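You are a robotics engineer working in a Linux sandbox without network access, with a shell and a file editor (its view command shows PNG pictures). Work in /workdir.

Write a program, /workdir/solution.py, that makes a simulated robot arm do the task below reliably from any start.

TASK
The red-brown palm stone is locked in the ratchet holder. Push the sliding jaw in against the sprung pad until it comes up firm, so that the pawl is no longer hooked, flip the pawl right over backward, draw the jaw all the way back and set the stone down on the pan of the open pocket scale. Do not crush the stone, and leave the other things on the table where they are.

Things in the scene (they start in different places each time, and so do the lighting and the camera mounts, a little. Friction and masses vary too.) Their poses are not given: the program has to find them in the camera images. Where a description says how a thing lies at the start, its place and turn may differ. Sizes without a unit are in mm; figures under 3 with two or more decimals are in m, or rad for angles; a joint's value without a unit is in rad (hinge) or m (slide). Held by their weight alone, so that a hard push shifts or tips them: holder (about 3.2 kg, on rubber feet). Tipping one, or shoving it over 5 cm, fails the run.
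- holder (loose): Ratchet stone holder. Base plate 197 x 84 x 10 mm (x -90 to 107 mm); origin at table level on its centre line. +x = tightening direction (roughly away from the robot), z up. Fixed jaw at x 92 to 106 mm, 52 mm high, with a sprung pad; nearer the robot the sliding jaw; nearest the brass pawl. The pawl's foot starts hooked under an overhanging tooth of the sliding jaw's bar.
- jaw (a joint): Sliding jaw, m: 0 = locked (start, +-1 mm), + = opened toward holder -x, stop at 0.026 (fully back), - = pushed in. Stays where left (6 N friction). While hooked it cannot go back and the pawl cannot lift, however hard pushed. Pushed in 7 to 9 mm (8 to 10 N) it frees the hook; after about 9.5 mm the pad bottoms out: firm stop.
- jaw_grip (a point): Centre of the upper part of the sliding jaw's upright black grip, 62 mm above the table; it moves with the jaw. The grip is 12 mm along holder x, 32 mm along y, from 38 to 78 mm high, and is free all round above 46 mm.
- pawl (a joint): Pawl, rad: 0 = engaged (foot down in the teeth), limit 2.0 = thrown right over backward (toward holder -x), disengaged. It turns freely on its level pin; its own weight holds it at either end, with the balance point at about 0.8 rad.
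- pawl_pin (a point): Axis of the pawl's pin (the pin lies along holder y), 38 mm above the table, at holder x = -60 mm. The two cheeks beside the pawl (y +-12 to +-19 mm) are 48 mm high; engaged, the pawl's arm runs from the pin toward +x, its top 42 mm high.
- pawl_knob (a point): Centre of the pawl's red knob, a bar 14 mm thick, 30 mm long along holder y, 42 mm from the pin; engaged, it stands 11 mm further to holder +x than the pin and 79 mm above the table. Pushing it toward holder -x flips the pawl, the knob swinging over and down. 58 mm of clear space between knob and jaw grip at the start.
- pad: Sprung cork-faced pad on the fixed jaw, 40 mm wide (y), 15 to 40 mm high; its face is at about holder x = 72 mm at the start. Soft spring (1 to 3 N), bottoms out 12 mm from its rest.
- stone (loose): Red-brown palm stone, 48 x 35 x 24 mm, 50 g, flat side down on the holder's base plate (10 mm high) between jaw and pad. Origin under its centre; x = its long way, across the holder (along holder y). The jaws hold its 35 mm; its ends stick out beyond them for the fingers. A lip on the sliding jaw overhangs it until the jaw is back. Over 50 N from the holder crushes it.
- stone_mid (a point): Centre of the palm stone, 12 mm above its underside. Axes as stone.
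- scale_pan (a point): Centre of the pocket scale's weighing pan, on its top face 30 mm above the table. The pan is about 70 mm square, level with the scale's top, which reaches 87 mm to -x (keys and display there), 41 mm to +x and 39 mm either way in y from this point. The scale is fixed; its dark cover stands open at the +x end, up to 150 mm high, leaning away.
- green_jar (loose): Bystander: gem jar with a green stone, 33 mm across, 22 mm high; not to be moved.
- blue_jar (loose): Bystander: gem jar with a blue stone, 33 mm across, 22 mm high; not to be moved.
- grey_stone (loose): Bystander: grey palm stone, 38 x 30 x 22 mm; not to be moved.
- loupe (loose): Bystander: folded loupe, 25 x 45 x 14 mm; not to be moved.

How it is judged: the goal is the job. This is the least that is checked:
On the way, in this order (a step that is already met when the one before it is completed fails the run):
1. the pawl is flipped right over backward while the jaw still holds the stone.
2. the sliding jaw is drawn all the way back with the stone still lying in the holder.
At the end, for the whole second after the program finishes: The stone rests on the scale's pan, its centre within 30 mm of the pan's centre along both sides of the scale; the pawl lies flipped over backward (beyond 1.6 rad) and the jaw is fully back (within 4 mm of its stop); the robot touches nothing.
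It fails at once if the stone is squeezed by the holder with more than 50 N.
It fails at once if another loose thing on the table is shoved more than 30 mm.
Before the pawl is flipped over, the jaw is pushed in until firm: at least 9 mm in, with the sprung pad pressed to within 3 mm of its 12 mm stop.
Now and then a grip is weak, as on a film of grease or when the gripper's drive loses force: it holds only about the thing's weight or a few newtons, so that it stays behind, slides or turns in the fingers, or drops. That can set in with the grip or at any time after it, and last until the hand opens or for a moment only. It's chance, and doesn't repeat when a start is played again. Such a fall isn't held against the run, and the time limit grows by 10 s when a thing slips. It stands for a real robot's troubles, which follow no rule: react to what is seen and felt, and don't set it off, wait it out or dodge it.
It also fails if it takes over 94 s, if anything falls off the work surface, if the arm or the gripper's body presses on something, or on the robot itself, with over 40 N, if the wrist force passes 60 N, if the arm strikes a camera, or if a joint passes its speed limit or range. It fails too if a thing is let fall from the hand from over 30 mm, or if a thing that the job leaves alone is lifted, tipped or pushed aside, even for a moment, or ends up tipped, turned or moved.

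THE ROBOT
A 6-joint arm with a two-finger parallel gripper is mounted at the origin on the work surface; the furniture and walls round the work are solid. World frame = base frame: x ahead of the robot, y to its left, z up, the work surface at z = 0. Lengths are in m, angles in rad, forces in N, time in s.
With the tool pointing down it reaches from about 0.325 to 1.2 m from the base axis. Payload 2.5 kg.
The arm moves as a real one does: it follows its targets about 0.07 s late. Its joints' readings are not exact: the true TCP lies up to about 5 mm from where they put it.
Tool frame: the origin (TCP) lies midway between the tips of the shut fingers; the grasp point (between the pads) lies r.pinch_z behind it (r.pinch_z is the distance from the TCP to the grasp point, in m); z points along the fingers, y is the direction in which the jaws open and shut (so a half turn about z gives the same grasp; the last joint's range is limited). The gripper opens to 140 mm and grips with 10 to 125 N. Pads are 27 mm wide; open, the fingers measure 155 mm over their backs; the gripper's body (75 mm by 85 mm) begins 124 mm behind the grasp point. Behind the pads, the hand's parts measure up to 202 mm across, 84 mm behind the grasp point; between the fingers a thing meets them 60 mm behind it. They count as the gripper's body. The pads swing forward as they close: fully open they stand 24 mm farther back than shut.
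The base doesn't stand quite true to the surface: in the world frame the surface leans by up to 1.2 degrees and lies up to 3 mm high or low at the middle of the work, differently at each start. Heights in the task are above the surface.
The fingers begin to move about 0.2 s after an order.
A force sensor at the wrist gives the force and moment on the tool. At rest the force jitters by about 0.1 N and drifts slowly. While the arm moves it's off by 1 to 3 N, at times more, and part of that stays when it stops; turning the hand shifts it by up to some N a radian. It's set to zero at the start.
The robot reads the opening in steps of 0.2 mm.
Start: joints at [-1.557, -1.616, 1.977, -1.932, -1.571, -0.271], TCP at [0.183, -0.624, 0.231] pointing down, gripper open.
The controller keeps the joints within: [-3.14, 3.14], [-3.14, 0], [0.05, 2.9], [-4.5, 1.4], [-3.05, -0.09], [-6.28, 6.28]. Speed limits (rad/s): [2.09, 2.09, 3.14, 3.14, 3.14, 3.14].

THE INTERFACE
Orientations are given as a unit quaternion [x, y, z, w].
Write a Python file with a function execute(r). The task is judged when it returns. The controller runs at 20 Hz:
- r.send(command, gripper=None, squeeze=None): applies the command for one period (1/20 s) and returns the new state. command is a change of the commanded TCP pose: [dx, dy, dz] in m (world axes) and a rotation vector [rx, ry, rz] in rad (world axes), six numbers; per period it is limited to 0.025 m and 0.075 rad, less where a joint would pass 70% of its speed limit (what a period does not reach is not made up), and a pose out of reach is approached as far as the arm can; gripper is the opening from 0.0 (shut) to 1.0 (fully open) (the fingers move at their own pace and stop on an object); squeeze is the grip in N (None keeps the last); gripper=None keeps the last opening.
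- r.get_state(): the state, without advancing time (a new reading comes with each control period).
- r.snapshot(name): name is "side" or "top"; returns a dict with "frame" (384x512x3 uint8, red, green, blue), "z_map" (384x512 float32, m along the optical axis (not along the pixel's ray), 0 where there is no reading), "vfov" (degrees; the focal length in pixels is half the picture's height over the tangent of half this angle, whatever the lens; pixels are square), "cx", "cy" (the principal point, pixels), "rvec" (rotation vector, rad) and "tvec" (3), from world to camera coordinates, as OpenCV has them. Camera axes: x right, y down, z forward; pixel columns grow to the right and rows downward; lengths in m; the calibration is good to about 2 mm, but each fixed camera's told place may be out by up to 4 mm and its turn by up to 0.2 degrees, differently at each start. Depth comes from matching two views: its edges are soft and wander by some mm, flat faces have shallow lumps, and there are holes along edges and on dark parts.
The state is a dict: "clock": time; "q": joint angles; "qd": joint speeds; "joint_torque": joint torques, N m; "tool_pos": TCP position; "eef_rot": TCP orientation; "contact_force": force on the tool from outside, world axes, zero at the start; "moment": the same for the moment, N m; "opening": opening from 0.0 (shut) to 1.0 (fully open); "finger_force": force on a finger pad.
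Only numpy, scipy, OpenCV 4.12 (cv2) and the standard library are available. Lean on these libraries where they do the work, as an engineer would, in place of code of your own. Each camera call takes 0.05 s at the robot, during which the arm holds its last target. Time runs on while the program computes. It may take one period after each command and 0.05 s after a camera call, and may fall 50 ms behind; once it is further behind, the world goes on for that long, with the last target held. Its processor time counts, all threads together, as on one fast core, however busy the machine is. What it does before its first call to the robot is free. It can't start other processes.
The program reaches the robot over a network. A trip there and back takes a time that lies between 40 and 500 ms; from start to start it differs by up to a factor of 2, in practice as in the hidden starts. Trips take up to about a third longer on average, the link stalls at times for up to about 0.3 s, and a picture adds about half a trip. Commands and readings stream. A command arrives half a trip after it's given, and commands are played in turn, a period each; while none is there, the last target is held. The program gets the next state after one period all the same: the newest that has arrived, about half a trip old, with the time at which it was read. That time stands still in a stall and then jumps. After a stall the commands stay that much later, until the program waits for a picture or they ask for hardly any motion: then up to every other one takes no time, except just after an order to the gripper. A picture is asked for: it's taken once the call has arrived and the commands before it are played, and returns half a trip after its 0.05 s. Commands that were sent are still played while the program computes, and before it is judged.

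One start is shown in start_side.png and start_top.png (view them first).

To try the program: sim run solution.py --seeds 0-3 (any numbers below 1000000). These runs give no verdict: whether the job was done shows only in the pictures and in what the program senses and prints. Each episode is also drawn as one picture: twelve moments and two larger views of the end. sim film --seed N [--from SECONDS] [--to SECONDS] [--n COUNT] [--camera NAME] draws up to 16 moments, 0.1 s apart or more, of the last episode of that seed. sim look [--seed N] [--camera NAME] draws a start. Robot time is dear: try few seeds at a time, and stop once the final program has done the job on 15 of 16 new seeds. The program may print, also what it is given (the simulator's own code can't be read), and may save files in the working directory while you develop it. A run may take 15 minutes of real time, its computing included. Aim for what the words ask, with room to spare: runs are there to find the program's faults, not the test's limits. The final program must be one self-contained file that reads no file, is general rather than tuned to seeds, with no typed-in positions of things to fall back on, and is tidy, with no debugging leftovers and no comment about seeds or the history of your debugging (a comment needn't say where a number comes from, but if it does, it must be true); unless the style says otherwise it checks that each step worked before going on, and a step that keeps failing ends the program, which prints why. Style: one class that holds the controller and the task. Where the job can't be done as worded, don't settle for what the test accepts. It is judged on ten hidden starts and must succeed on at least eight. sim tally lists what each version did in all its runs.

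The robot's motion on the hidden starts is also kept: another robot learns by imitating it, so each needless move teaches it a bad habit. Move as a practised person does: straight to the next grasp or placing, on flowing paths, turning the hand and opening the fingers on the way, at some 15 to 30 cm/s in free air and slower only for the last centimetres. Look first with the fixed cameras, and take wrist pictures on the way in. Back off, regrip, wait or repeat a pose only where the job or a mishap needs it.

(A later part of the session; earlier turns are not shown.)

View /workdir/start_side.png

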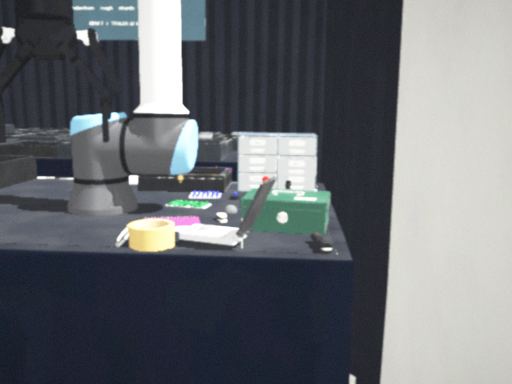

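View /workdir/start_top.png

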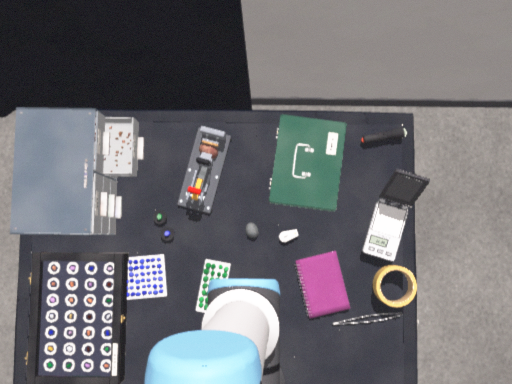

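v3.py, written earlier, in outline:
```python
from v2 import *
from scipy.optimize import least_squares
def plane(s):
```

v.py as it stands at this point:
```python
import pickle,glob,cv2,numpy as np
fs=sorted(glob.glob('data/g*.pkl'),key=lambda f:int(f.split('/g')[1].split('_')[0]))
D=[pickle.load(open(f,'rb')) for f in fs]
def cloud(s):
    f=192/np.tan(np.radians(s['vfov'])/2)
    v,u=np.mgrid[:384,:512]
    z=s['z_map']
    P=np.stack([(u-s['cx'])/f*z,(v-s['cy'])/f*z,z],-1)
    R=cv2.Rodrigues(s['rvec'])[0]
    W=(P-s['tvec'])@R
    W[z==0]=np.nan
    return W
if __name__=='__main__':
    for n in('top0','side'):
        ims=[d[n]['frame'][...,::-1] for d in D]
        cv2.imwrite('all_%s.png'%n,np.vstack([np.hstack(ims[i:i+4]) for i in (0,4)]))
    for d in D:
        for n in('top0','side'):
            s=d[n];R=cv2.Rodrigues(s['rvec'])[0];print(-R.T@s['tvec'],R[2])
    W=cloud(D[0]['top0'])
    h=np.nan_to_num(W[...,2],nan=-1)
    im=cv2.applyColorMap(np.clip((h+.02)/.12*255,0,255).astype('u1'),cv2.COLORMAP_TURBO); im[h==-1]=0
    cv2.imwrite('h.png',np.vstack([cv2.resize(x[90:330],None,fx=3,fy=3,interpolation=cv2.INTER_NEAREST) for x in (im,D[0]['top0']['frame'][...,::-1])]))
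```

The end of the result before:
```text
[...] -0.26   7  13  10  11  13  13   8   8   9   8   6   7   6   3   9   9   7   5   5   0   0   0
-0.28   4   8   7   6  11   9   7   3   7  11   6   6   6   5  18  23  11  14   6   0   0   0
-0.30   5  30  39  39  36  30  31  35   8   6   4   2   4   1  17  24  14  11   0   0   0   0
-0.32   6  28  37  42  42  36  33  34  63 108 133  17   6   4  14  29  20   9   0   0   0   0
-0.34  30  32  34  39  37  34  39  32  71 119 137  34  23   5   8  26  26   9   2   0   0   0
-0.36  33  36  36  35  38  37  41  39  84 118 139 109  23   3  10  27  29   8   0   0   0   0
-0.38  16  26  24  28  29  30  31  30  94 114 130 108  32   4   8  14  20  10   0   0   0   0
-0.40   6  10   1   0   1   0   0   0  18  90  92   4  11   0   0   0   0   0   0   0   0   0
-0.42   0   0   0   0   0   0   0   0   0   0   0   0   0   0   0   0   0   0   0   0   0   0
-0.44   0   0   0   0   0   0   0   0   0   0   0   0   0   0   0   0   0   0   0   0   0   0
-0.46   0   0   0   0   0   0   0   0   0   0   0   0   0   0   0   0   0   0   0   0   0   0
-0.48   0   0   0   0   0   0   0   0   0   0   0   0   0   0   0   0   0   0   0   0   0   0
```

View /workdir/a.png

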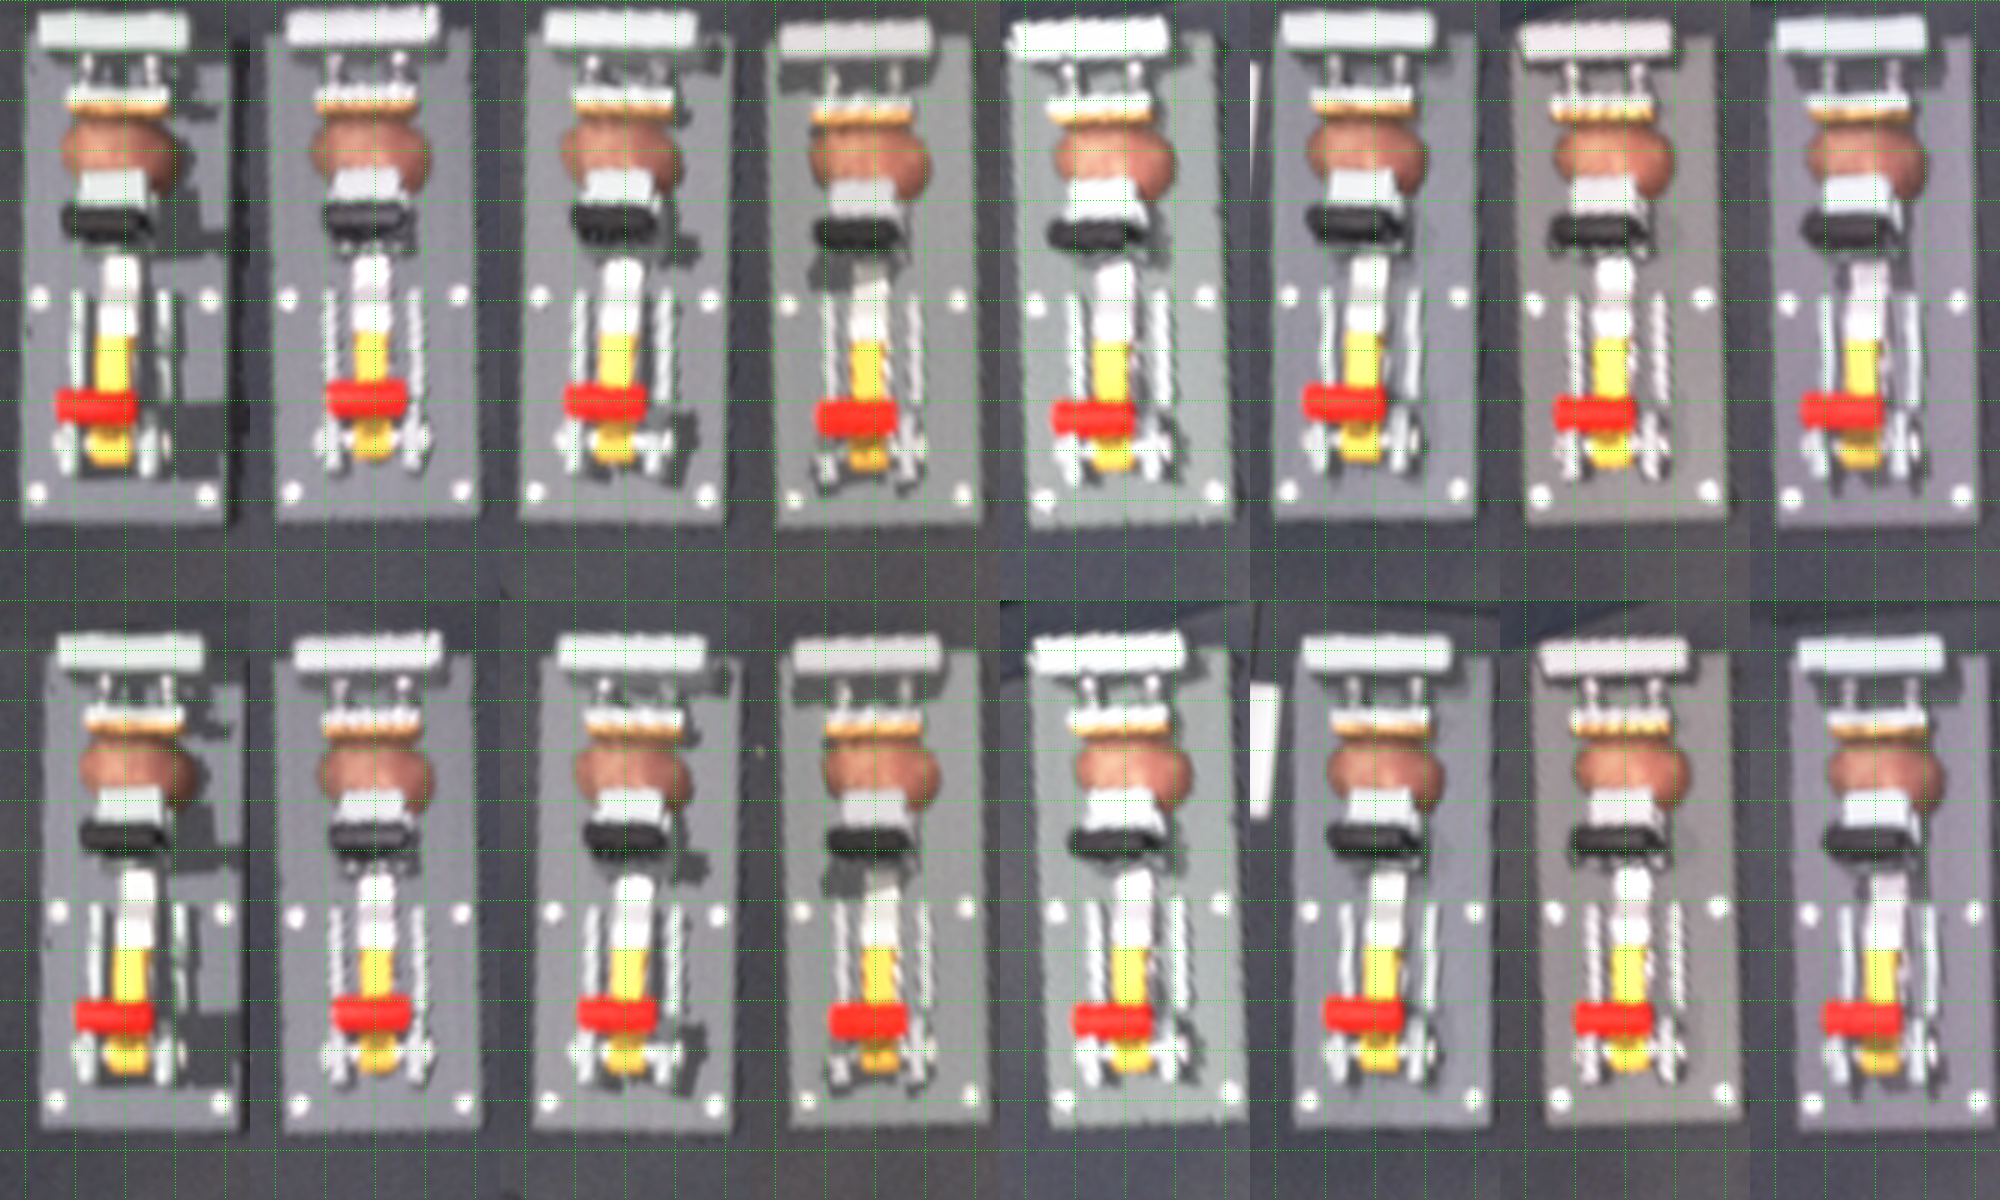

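```bash
cd /workdir; cat > v4.py <<'E'
from v3 import *
A=[]
for i in (5,7):
    d=D[i];s=d['top0'];c=plane(s);W=cloud(s);H=W[...,2]-W[...,:2]@c[:2]-c[2]
    h=np.nan_to_num(H,nan=-1)
    im=cv2.applyColorMap(np.clip((h)/.2*255,0,255).astype('u1'),cv2.COLORMAP_TURBO); im[h==-1]=0
    z=lambda x:cv2.resize(x,None,fx=5,fy=5,interpolation=cv2.INTER_NEAREST)
    A.append(np.hstack([z(s['frame'][90:220,70:200,::-1]),z(im[90:220,70:200]),z(d['side']['frame'][120:250,215:345,::-1])]))
    if i==5:
        for u in range(108,160,1): print(u,s['frame'][138,u],(W[138,u]*1000).round(),(H[138,u]*1000).round())
cv2.imwrite('a.png',np.vstack(A))
E
python3 v4.py
```

View /workdir/a.png

View /workdir/pics/look_2.png

```text
108 [230 229 236] [553. 283.  90.] 75.0
109 [230 231 236] [554. 282.  87.] 72.0
110 [231 231 236] [554. 280.  86.] 71.0
111 [229 228 234] [554. 277.  87.] 72.0
112 [229 228 234] [554. 275.  87.] 72.0
113 [226 221 224] [554. 273.  88.] 73.0
114 [208 187 186] [553. 269.  93.] 78.0
115 [220 216 221] [552. 266.  95.] 80.0
116 [225 223 229] [551. 263. 101.] 86.0
117 [187 184 184] [550. 258. 111.] 96.0
118 [125 118 117] [548. 254. 117.] 103.0
119 [101  99  95] [548. 251. 122.] 107.0
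120 [109 106 104] [547. 248. 123.] 109.0
121 [170 163 163] [548. 248. 117.] 102.0
122 [244 237 240] [550. 248. 108.] 93.0
123 [248 244 246] [551. 246. 103.] 89.0
124 [250 247 249] [551. 245.  98.] 84.0
125 [251 249 251] [554. 247.  82.] 67.0
126 [249 248 250] [557. 248.  65.] 51.0
127 [214 207 211] [560. 250.  50.] 35.0
128 [110 105 110] [563. 252.  31.] 16.0
129 [87 85 95] [564. 251.  25.] 10.0
130 [ 99  95 103] [563. 248.  26.] 12.0
131 [137 135 146] [564. 246.  25.] 10.0
132 [153 149 161] [564. 244.  23.] 8.0
133 [150 148 160] [562. 239.  34.] 19.0
134 [150 147 157] [562. 237.  34.] 19.0
135 [153 149 158] [561. 233.  40.] 25.0
136 [150 143 153] [561. 231.  40.] 26.0
137 [141 120 120] [560. 228.  44.] 30.0
138 [154 108  98] [560. 225.  46.] 31.0
139 [182 118 104] [559. 222.  51.] 36.0
140 [203 135 119] [560. 220.  47.] 33.0
141 [221 154 133] [558. 216.  54.] 40.0
142 [227 166 140] [560. 216.  46.] 32.0
143 [229 170 145] [559. 213.  50.] 36.0
144 [229 170 144] [559. 210.  49.] 35.0
145 [226 159 136] [559. 208.  51.] 37.0
146 [223 151 132] [559. 206.  50.] 36.0
147 [222 149 130] [559. 203.  50.] 36.0
148 [215 142 125] [559. 202.  47.] 33.0
149 [207 130 115] [560. 200.  43.] 30.0
150 [199 124 111] [560. 198.  43.] 29.0
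151 [190 118 108] [560. 196.  41.] 27.0
152 [186 118 107] [560. 194.  40.] 27.0
153 [183 121 108] [561. 192.  36.] 22.0
154 [173 116 102] [561. 190.  37.] 23.0
155 [152 103  90] [563. 189.  27.] 13.0
156 [127  87  80] [562. 186.  31.] 17.0
157 [114  93  94] [563. 185.  25.] 12.0
158 [147 142 155] [563. 183.  23.] 9.0
159 [153 148 161] [562. 179.  29.] 15.0
```

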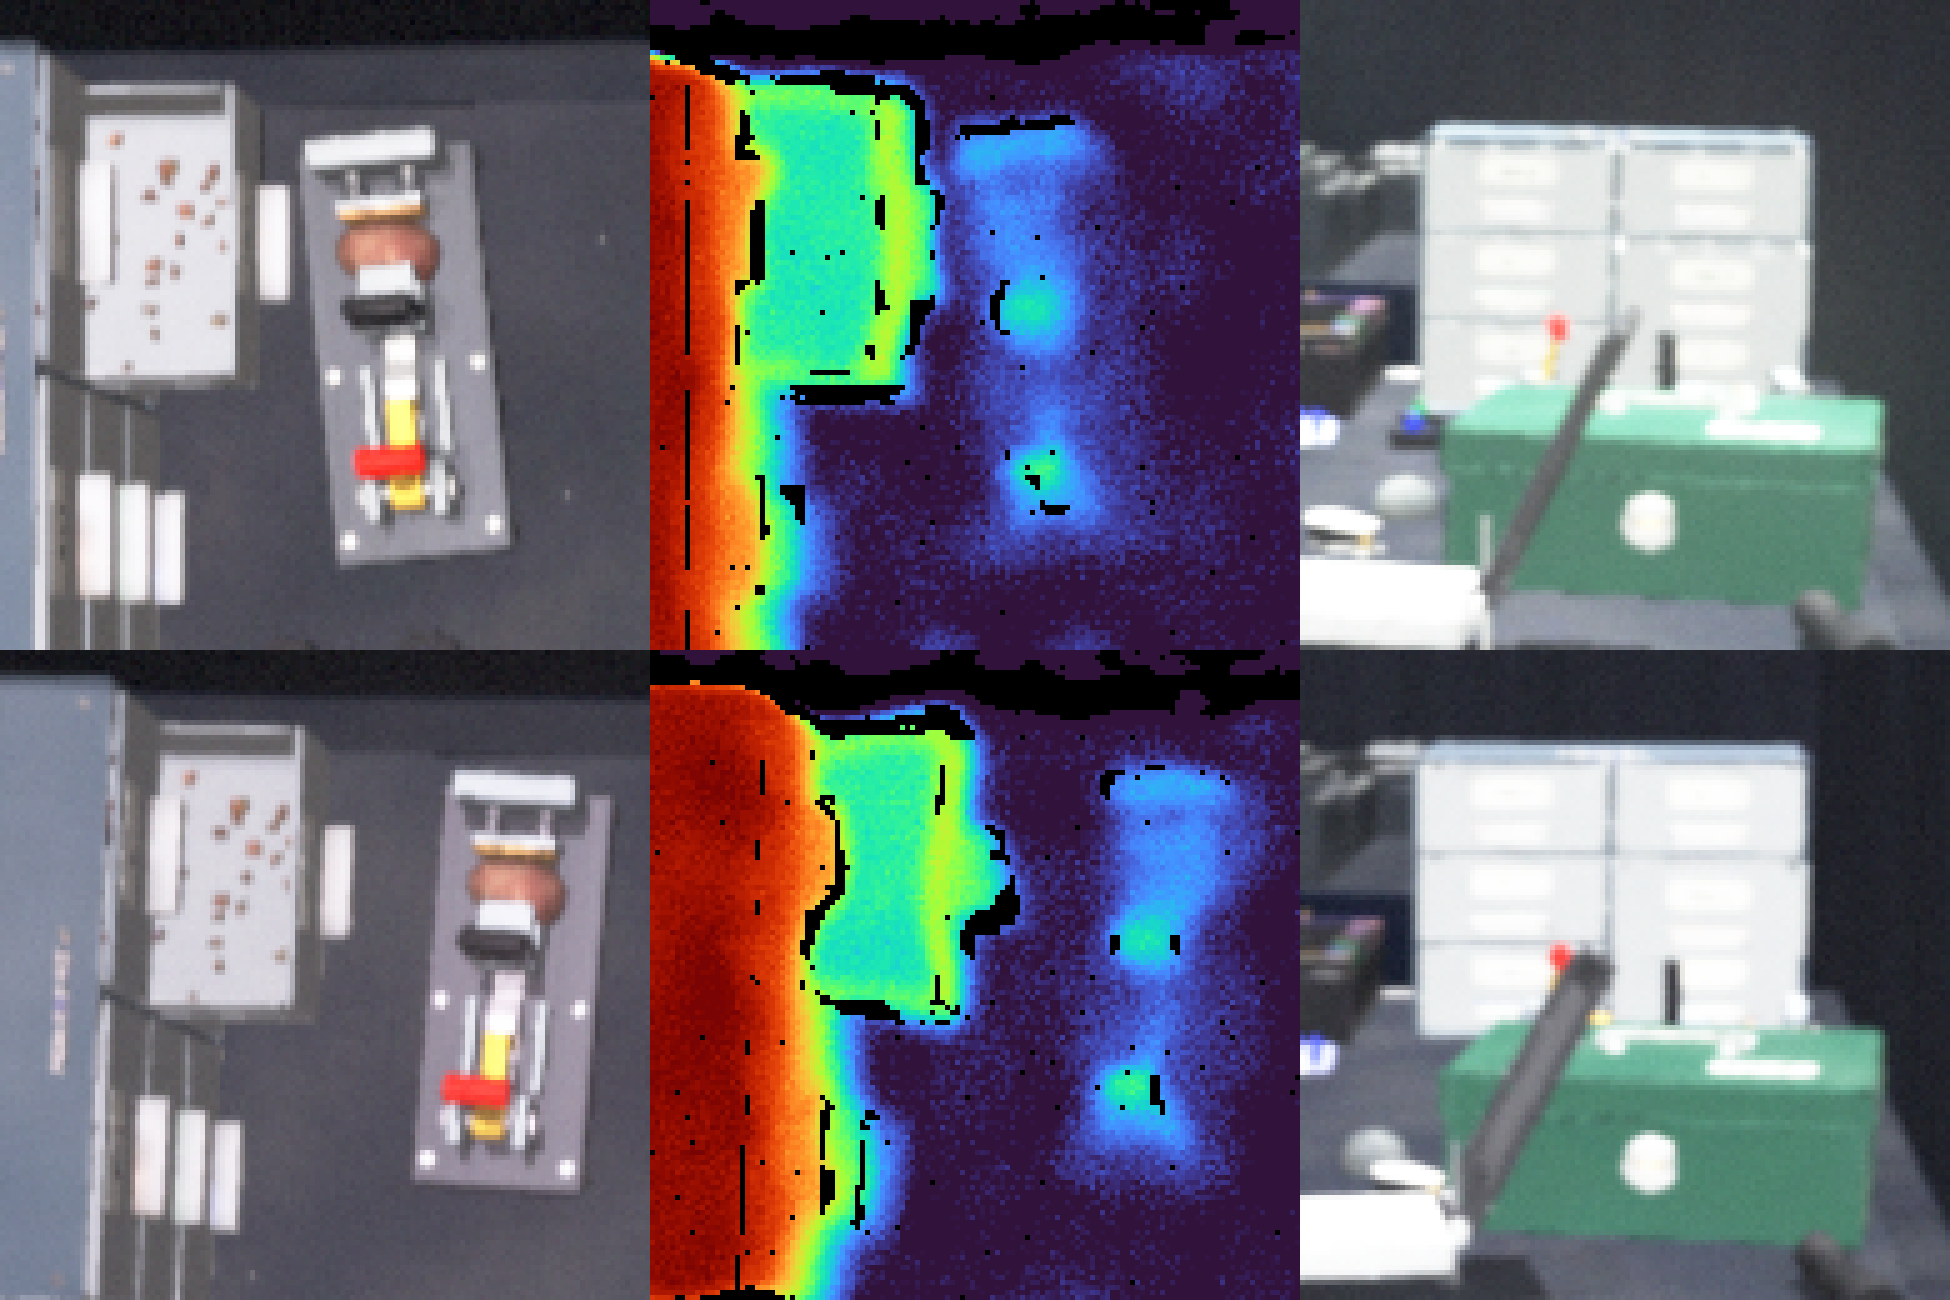

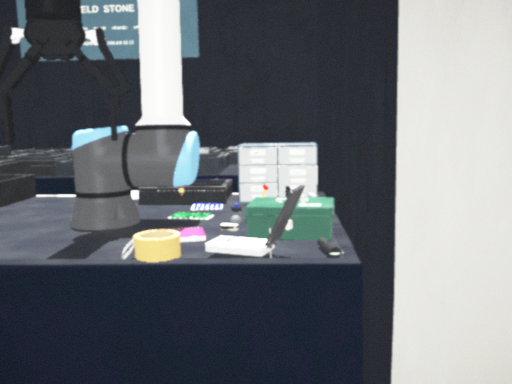

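```bash
cd /workdir; cat > probe.py <<'E'
import numpy as np, pickle
from scipy.spatial.transform import Rotation as Rot
def down(yaw): return Rot.from_euler('z',yaw)*Rot.from_euler('x',np.pi)
def execute(r):
    s=r.get_state(); C={'p':s['tool_pos'].copy(),'R':Rot.from_quat(s['eef_rot'])}; log=[]; out={}
    def send(p,R,g=None):
        s=r.send(np.r_[p-C['p'],(R*C['R'].inv()).as_rotvec()],gripper=g); C['p']=p;C['R']=R
        log.append(np.r_[s['clock'],p,s['tool_pos'],s['contact_force'],s['opening'],s['finger_force']]); return s
    def go(p,R,T,g=None):
        p0,R0=C['p'],C['R'];n=int(T*20);w=(R*R0.inv()).as_rotvec()
        for i in range(1,n+1):
            a=(1-np.cos(np.pi*i/n))/2; send(p0+a*(np.array(p)-p0),Rot.from_rotvec(a*w)*R0,g)
    def hold(T,g=None):
        for i in range(int(T*20)): s=send(C['p'],C['R'],g)
        return s
    go([.42,-.68,.17],down(-np.pi/2),1.5)
    for o in(140,70,56,0):
        s=hold(1.5,o/140); out['side%d'%o]=(r.snapshot('side'),s)
    go([.42,-.68,.22],down(-np.pi/2),.6)
    go([.555,.15,.17],down(0),4)
    for (x,y,z0,z1) in((.555,.236,.115,.07),(.555,.258,.145,.10),(.555,.29,.145,.06)):
        go([x,y,.16],down(0),.8); go([x,y,z0],down(0),.6); f0=hold(.5)['contact_force']
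        while C['p'][2]>z1:
            s=send(C['p']-[0,0,.0003],C['R'])
            if np.linalg.norm(s['contact_force']-f0)>4: break
        s=hold(.6); print(x,y,C['p'],s['tool_pos'],s['contact_force']-f0)
        out['top%d'%(y*1000)]=(r.snapshot('top'),s);out['sd%d'%(y*1000)]=(r.snapshot('side'),s)
        go([x,y,.16],down(0),.6)
    out['log']=np.array(log); pickle.dump(out,open('probe.pkl','wb'))
E
sim run probe.py --seeds 5; cat > v5.py <<'E'
from v3 import *
o=pickle.load(open('probe.pkl','rb'));A=[]
for k in(140,70,56,0):
    s,st=o['side%d'%k];print(st['opening']*140,st['tool_pos'])
    X,Z=np.meshgrid(np.arange(-.12,.12,.0005),np.arange(.24,-.02,-.0005))
    P=st['tool_pos']+np.dstack([X,0*X,Z]);m=proj(s,P).astype('f4')
    im=cv2.remap(s['frame'],m[...,0],m[...,1],cv2.INTER_CUBIC)[...,::-1]
    im=(255*np.clip(im/120,0,1)**.8).astype('u1');im[::40,::3]=(0,255,0);im[::3,::40]=(0,255,0)
    z=cv2.remap(s['z_map'],m[...,0],m[...,1],cv2.INTER_NEAREST);zi=cv2.applyColorMap(np.clip((z-.55)/.5*255,0,255).astype('u1'),cv2.COLORMAP_TURBO);zi[z==0]=0
    A.append(np.vstack([im,zi]))
cv2.imwrite('a.png',np.hstack(A))
cv2.imwrite('b.png',np.vstack([np.hstack([o[n+str(k)][0]['frame'][...,::-1] for k in(236,258,290)]) for n in('top','sd')]))
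L=o['log'];np.set_printoptions(linewidth=200,precision=4,suppress=True)
i=np.argmax(L[:,9]>6);print(L[i-10:i+16])
E
python3 v5.py
```

View /workdir/a.png

View /workdir/b.png

```text
seed 5: ran (35.73 s)
  peaks (forces smoothed over 0.04 s; joint_speed as a share of its limit): {'wrist_N': 56.42, 'joint_speed': 0.27}
  printed:
    0.555 0.236 [0.555  0.236  0.0937] [0.55549052 0.23625258 0.0951763 ] [-22.04816888  -2.36208161  40.43981433]
    0.555 0.258 [0.555  0.258  0.1309] [0.55535195 0.25810546 0.13272114] [-28.34572765  -6.41057996  47.42849293]
    0.555 0.29 [0.555 0.29  0.127] [0.55590184 0.28956554 0.12795813] [ -1.90461913 -10.85881728  13.51517693]
seed 5 drawn, picture: /workdir/pics/film_9_5.png
1 run
139.944 [ 0.41999814 -0.68000015  0.17000079]
70.056 [ 0.41999961 -0.67999855  0.16999969]
55.94399999999999 [ 0.41999951 -0.679998    0.16999933]
0.0 [ 0.41999877 -0.680001    0.17000092]
[[ 18.5833   0.555    0.236    0.0967   0.555    0.236    0.0986  -0.4169  -1.276   -0.026    0.       0.    ]
 [ 18.6167   0.555    0.236    0.0964   0.555    0.236    0.0984  -0.6267  -1.0836   0.2963   0.       0.    ]
 [ 18.6667   0.555    0.236    0.0961   0.555    0.236    0.0981  -0.6978  -1.2708  -0.137    0.       0.    ]
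 [ 18.7167   0.555    0.236    0.0958   0.555    0.236    0.0978  -0.7223  -1.116    0.1103   0.       0.    ]
 [ 18.7667   0.555    0.236    0.0955   0.555    0.236    0.0975  -0.634   -1.1723   0.25     0.       0.    ]
 [ 18.8167   0.555    0.236    0.0952   0.555    0.236    0.0972  -0.5629  -1.0837  -0.0763   0.       0.    ]
 [ 18.8583   0.555    0.236    0.0949   0.555    0.236    0.097   -0.7186  -1.1064   0.0566   0.       0.    ]
 [ 18.9083   0.555    0.236    0.0946   0.555    0.236    0.0967  -0.7035  -1.0726   0.2439   0.       0.    ]
 [ 18.9833   0.555    0.236    0.0943   0.555    0.236    0.0962  -0.4731  -1.122    0.1846   0.       0.    ]
 [ 19.0333   0.555    0.236    0.094    0.555    0.236    0.0959  -0.9207  -0.9562   2.0613   0.       1.1655]
 [ 19.0833   0.555    0.236    0.0937   0.5551   0.236    0.0958  -4.8282  -1.5702   8.99    -0.       4.4817]
 [ 19.1333   0.555    0.236    0.0937   0.5552   0.2361   0.0957  -7.8732  -1.6409  14.5086  -0.       7.2589]
 [ 19.1833   0.555    0.236    0.0937   0.5552   0.2361   0.0955 -11.0201  -1.7393  20.122   -0.      10.0117]
 [ 19.2333   0.555    0.236    0.0937   0.5553   0.2361   0.0954 -13.8349  -2.2808  25.7487  -0.      12.7776]
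 [ 19.2833   0.555    0.236    0.0937   0.5554   0.2362   0.0953 -16.9938  -2.4607  31.2625  -0.      15.5747]
 [ 19.3333   0.555    0.236    0.0937   0.5554   0.2362   0.0952 -20.2717  -2.9889  36.8513  -0.      18.4014]
 [ 19.375    0.555    0.236    0.0937   0.5555   0.2362   0.0952 -22.4574  -3.1182  41.0772  -0.      20.5752]
 [ 19.425    0.555    0.236    0.0937   0.5555   0.2363   0.0952 -23.2466  -3.4912  41.6167  -0.      20.7443]
 [ 19.4833   0.555    0.236    0.0937   0.5555   0.2363   0.0952 -22.7386  -3.4829  41.07    -0.      20.3848]
 [ 19.5333   0.555    0.236    0.0937   0.5555   0.2363   0.0952 -22.6874  -3.5861  40.6228  -0.      20.2474]
 [ 19.5667   0.555    0.236    0.0937   0.5555   0.2363   0.0952 -22.6764  -3.4371  40.5692  -0.      20.2113]
 [ 19.6167   0.555    0.236    0.0937   0.5555   0.2363   0.0952 -22.798   -3.2822  40.4677  -0.      20.1853]
 [ 19.625    0.555    0.236    0.0937   0.5555   0.2363   0.0952 -22.809   -3.4367  40.348   -0.      20.1798]
 [ 20.4583   0.555    0.236    0.0948   0.5555   0.2363   0.0952 -22.6513  -3.503   40.42    -0.      20.1675]
 [ 20.5083   0.555    0.236    0.0981   0.5555   0.2363   0.0952 -22.7046  -3.5528  40.3118  -0.      20.1687]
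 [ 20.575    0.555    0.236    0.1034   0.5555   0.2363   0.0952 -22.5012  -3.5367  40.3259  -0.      20.1689]]
```

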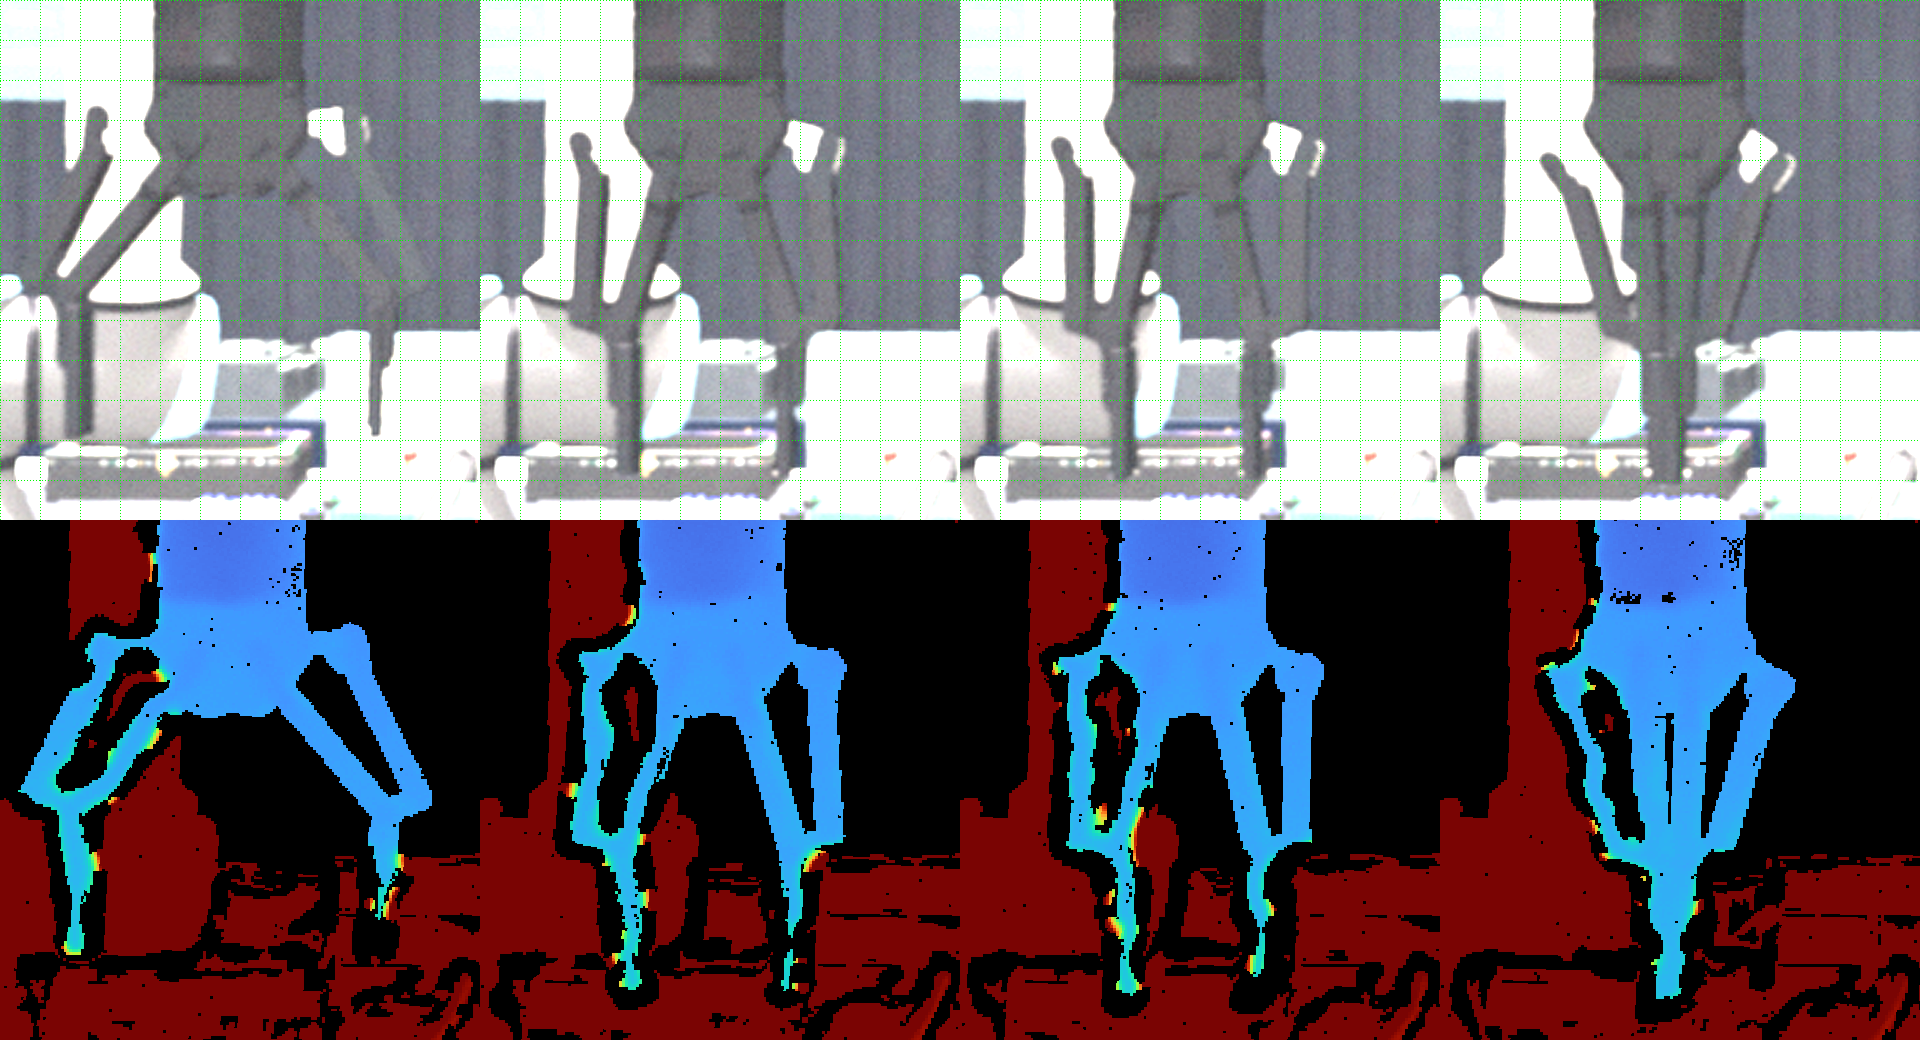

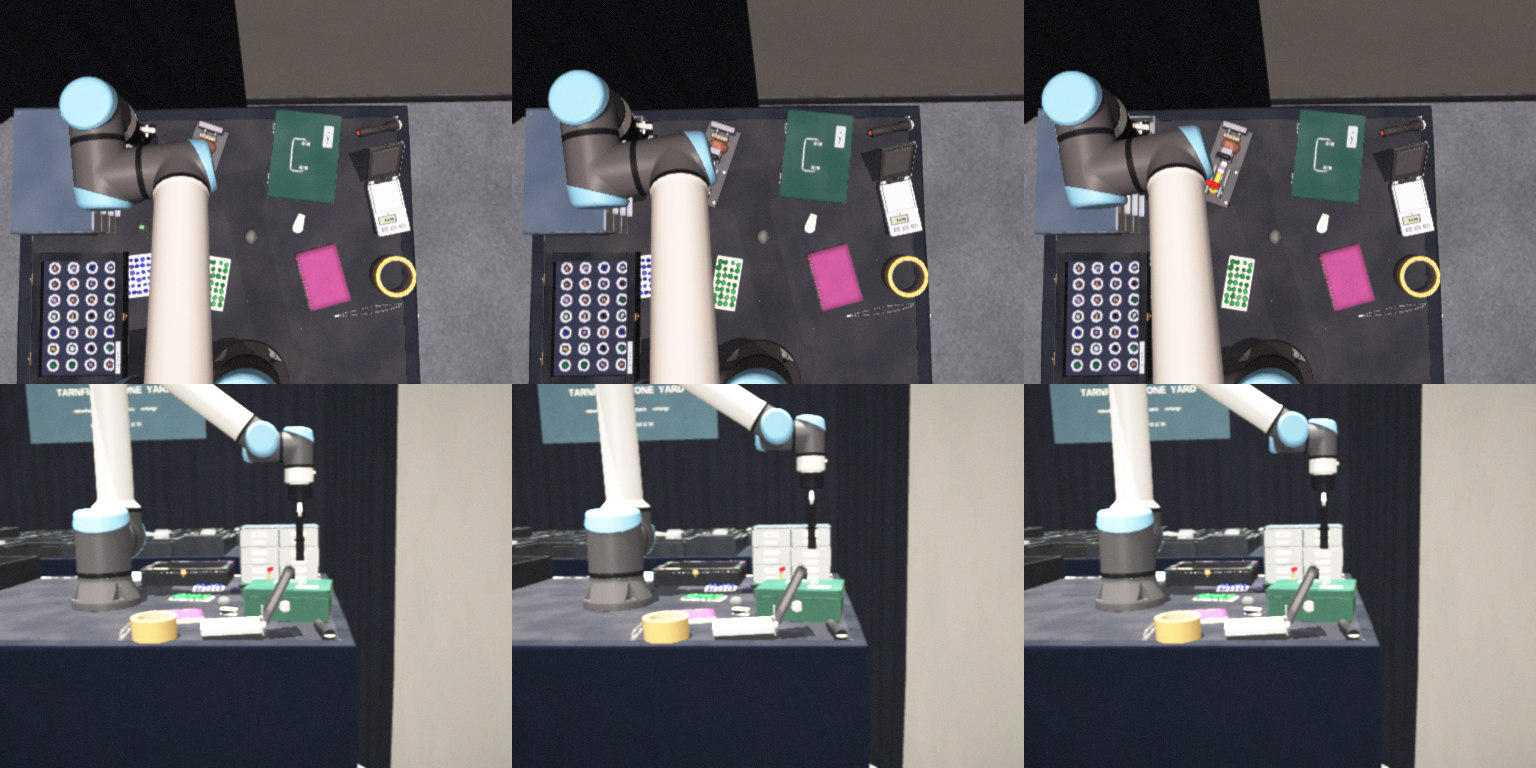

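```bash
cd /workdir; mkdir -p looks; time (for s in $(seq 100 179); do f=$(sim look --seed $s --camera top | awk '{print $2}'); mv $f looks/$s.png; done); cat > v6.py <<'E'
from v import *
for d in D: print(d['top0']['rvec'])
res=[]
for s in range(100,180):
    im=cv2.imread('looks/%d.png'%s);fr=im[...,::-1].astype(int)
    red=(fr[...,0]-np.maximum(fr[...,1],fr[...,2])>120);red[:,300:]=0; red[240:]=0
    v,u=np.nonzero(red);kv,ku=v.mean(),u.mean()
    hsv=cv2.cvtColor(im,cv2.COLOR_BGR2HSV)
    st=((hsv[...,0]<12)|(hsv[...,0]>175))&(hsv[...,1]>70)&(hsv[...,1]<170)&(hsv[...,2]>90);st[:,300:]=0;st[int(kv)-25:]=0;st[:,:int(ku)-30]=0
    st=cv2.morphologyEx(st.astype('u1'),cv2.MORPH_OPEN,np.ones((3,3)))>0
    v,u=np.nonzero(st);sv,su=v.mean(),u.mean()
    n,l,S,c=cv2.connectedComponentsWithStats((fr.min(2)>190).astype('u1'))
    hs=[i for i in range(1,n) if 4<=S[i,2]<=10 and 19<=S[i,3]<=28 and 100<c[i,0]<160 and c[i,1]<165]
    h=max(hs,key=lambda i:c[i,0]) if hs else None
    res.append((s,(su-c[h,0])*2.3 if h else 0,(c[h,1]-sv)*2.3 if h else 0,np.degrees(np.arctan2(ku-su+3,kv-sv)),im[int(sv)-45:int(sv)+85,max(0,int(su)-70):max(0,int(su)-70)+120]))
res.sort(key=lambda r:r[1])
for r in res: print(r[0],*['%.0f'%x for x in r[1:4]],end=' | ')
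T=[cv2.putText(cv2.resize(r[4],None,fx=2,fy=2),str(r[0]),(5,20),0,.7,(0,255,0),2) for r in res[:24]]
cv2.imwrite('a.png',np.vstack([np.hstack(T[i:i+8]) for i in(0,8,16)]))
E
python3 v6.py
```

View /workdir/a.png

```text
[ 2.13381719 -2.19853308  0.07974719]
[ 2.15414865 -2.1821675   0.09177248]
[ 2.17408513 -2.16612101  0.08914611]
[ 2.17894822 -2.22080425  0.06499175]
[ 2.15052362 -2.2183743   0.10209191]
[ 2.16689133 -2.20274105  0.10043539]
[ 2.14304667 -2.18468029  0.09165261]
[ 2.20594758 -2.15638719  0.06848177]
143 65 -55 -9 | 109 66 -25 -12 | 140 68 -22 -7 | 179 68 -29 -15 | 153 71 22 15 | 142 73 -1 20 | 129 81 3 36 | 155 82 0 3 | 118 83 19 6 | 121 85 -16 38 | 162 86 -19 35 | 137 87 6 38 | 138 93 18 21 | 177 98 1 11 | 150 100 -14 -16 | 122 105 25 15 | 152 110 -43 8 | 112 110 -17 -21 | 176 114 9 40 | 148 115 -44 0 | 168 117 -54 37 | 160 121 -26 -11 | 171 122 -17 13 | 128 124 29 1 | 136 128 -8 18 | 158 128 23 -12 | 164 128 -42 -15 | 169 132 -32 13 | 178 133 -8 29 | 117 134 -31 -6 | 125 136 -1 -19 | 174 140 -4 18 | 157 141 17 -36 | 151 143 19 -6 | 104 146 -4 5 | 149 148 -14 30 | 124 149 -1 30 | 114 150 -28 11 | 170 155 -36 21 | 101 159 -7 25 | 173 161 -33 -12 | 105 162 31 3 | 131 164 12 -14 | 167 164 -30 -8 | 163 167 17 25 | 119 167 -12 20 | 175 168 0 4 | 154 168 -20 -11 | 147 168 -4 11 | 132 169 12 20 | 145 170 -18 14 | 113 171 -14 -6 | 161 177 -7 -32 | 135 179 -20 17 | 127 182 -11 3 | 120 184 23 -7 | 108 187 -5 5 | 166 189 -28 -3 | 126 189 -7 23 | 134 191 4 -9 | 144 193 -2 -16 | 146 194 28 -18 | 159 195 -5 3 | 116 203 -24 5 | 156 203 1 -33 | 141 204 -2 -15 | 111 204 -5 -6 | 110 206 -16 -0 | 123 208 -34 -12 | 115 209 -24 12 | 106 209 -26 -6 | 133 218 -12 11 | 107 218 -14 -8 | 165 219 7 -14 | 102 224 22 -9 | 139 228 -22 -6 | 172 228 -0 -35 | 100 231 10 -0 | 130 238 1 -21 | 103 243 4 -9 | 

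real	2m57.905s
user	0m2.204s
sys	0m0.523s
```

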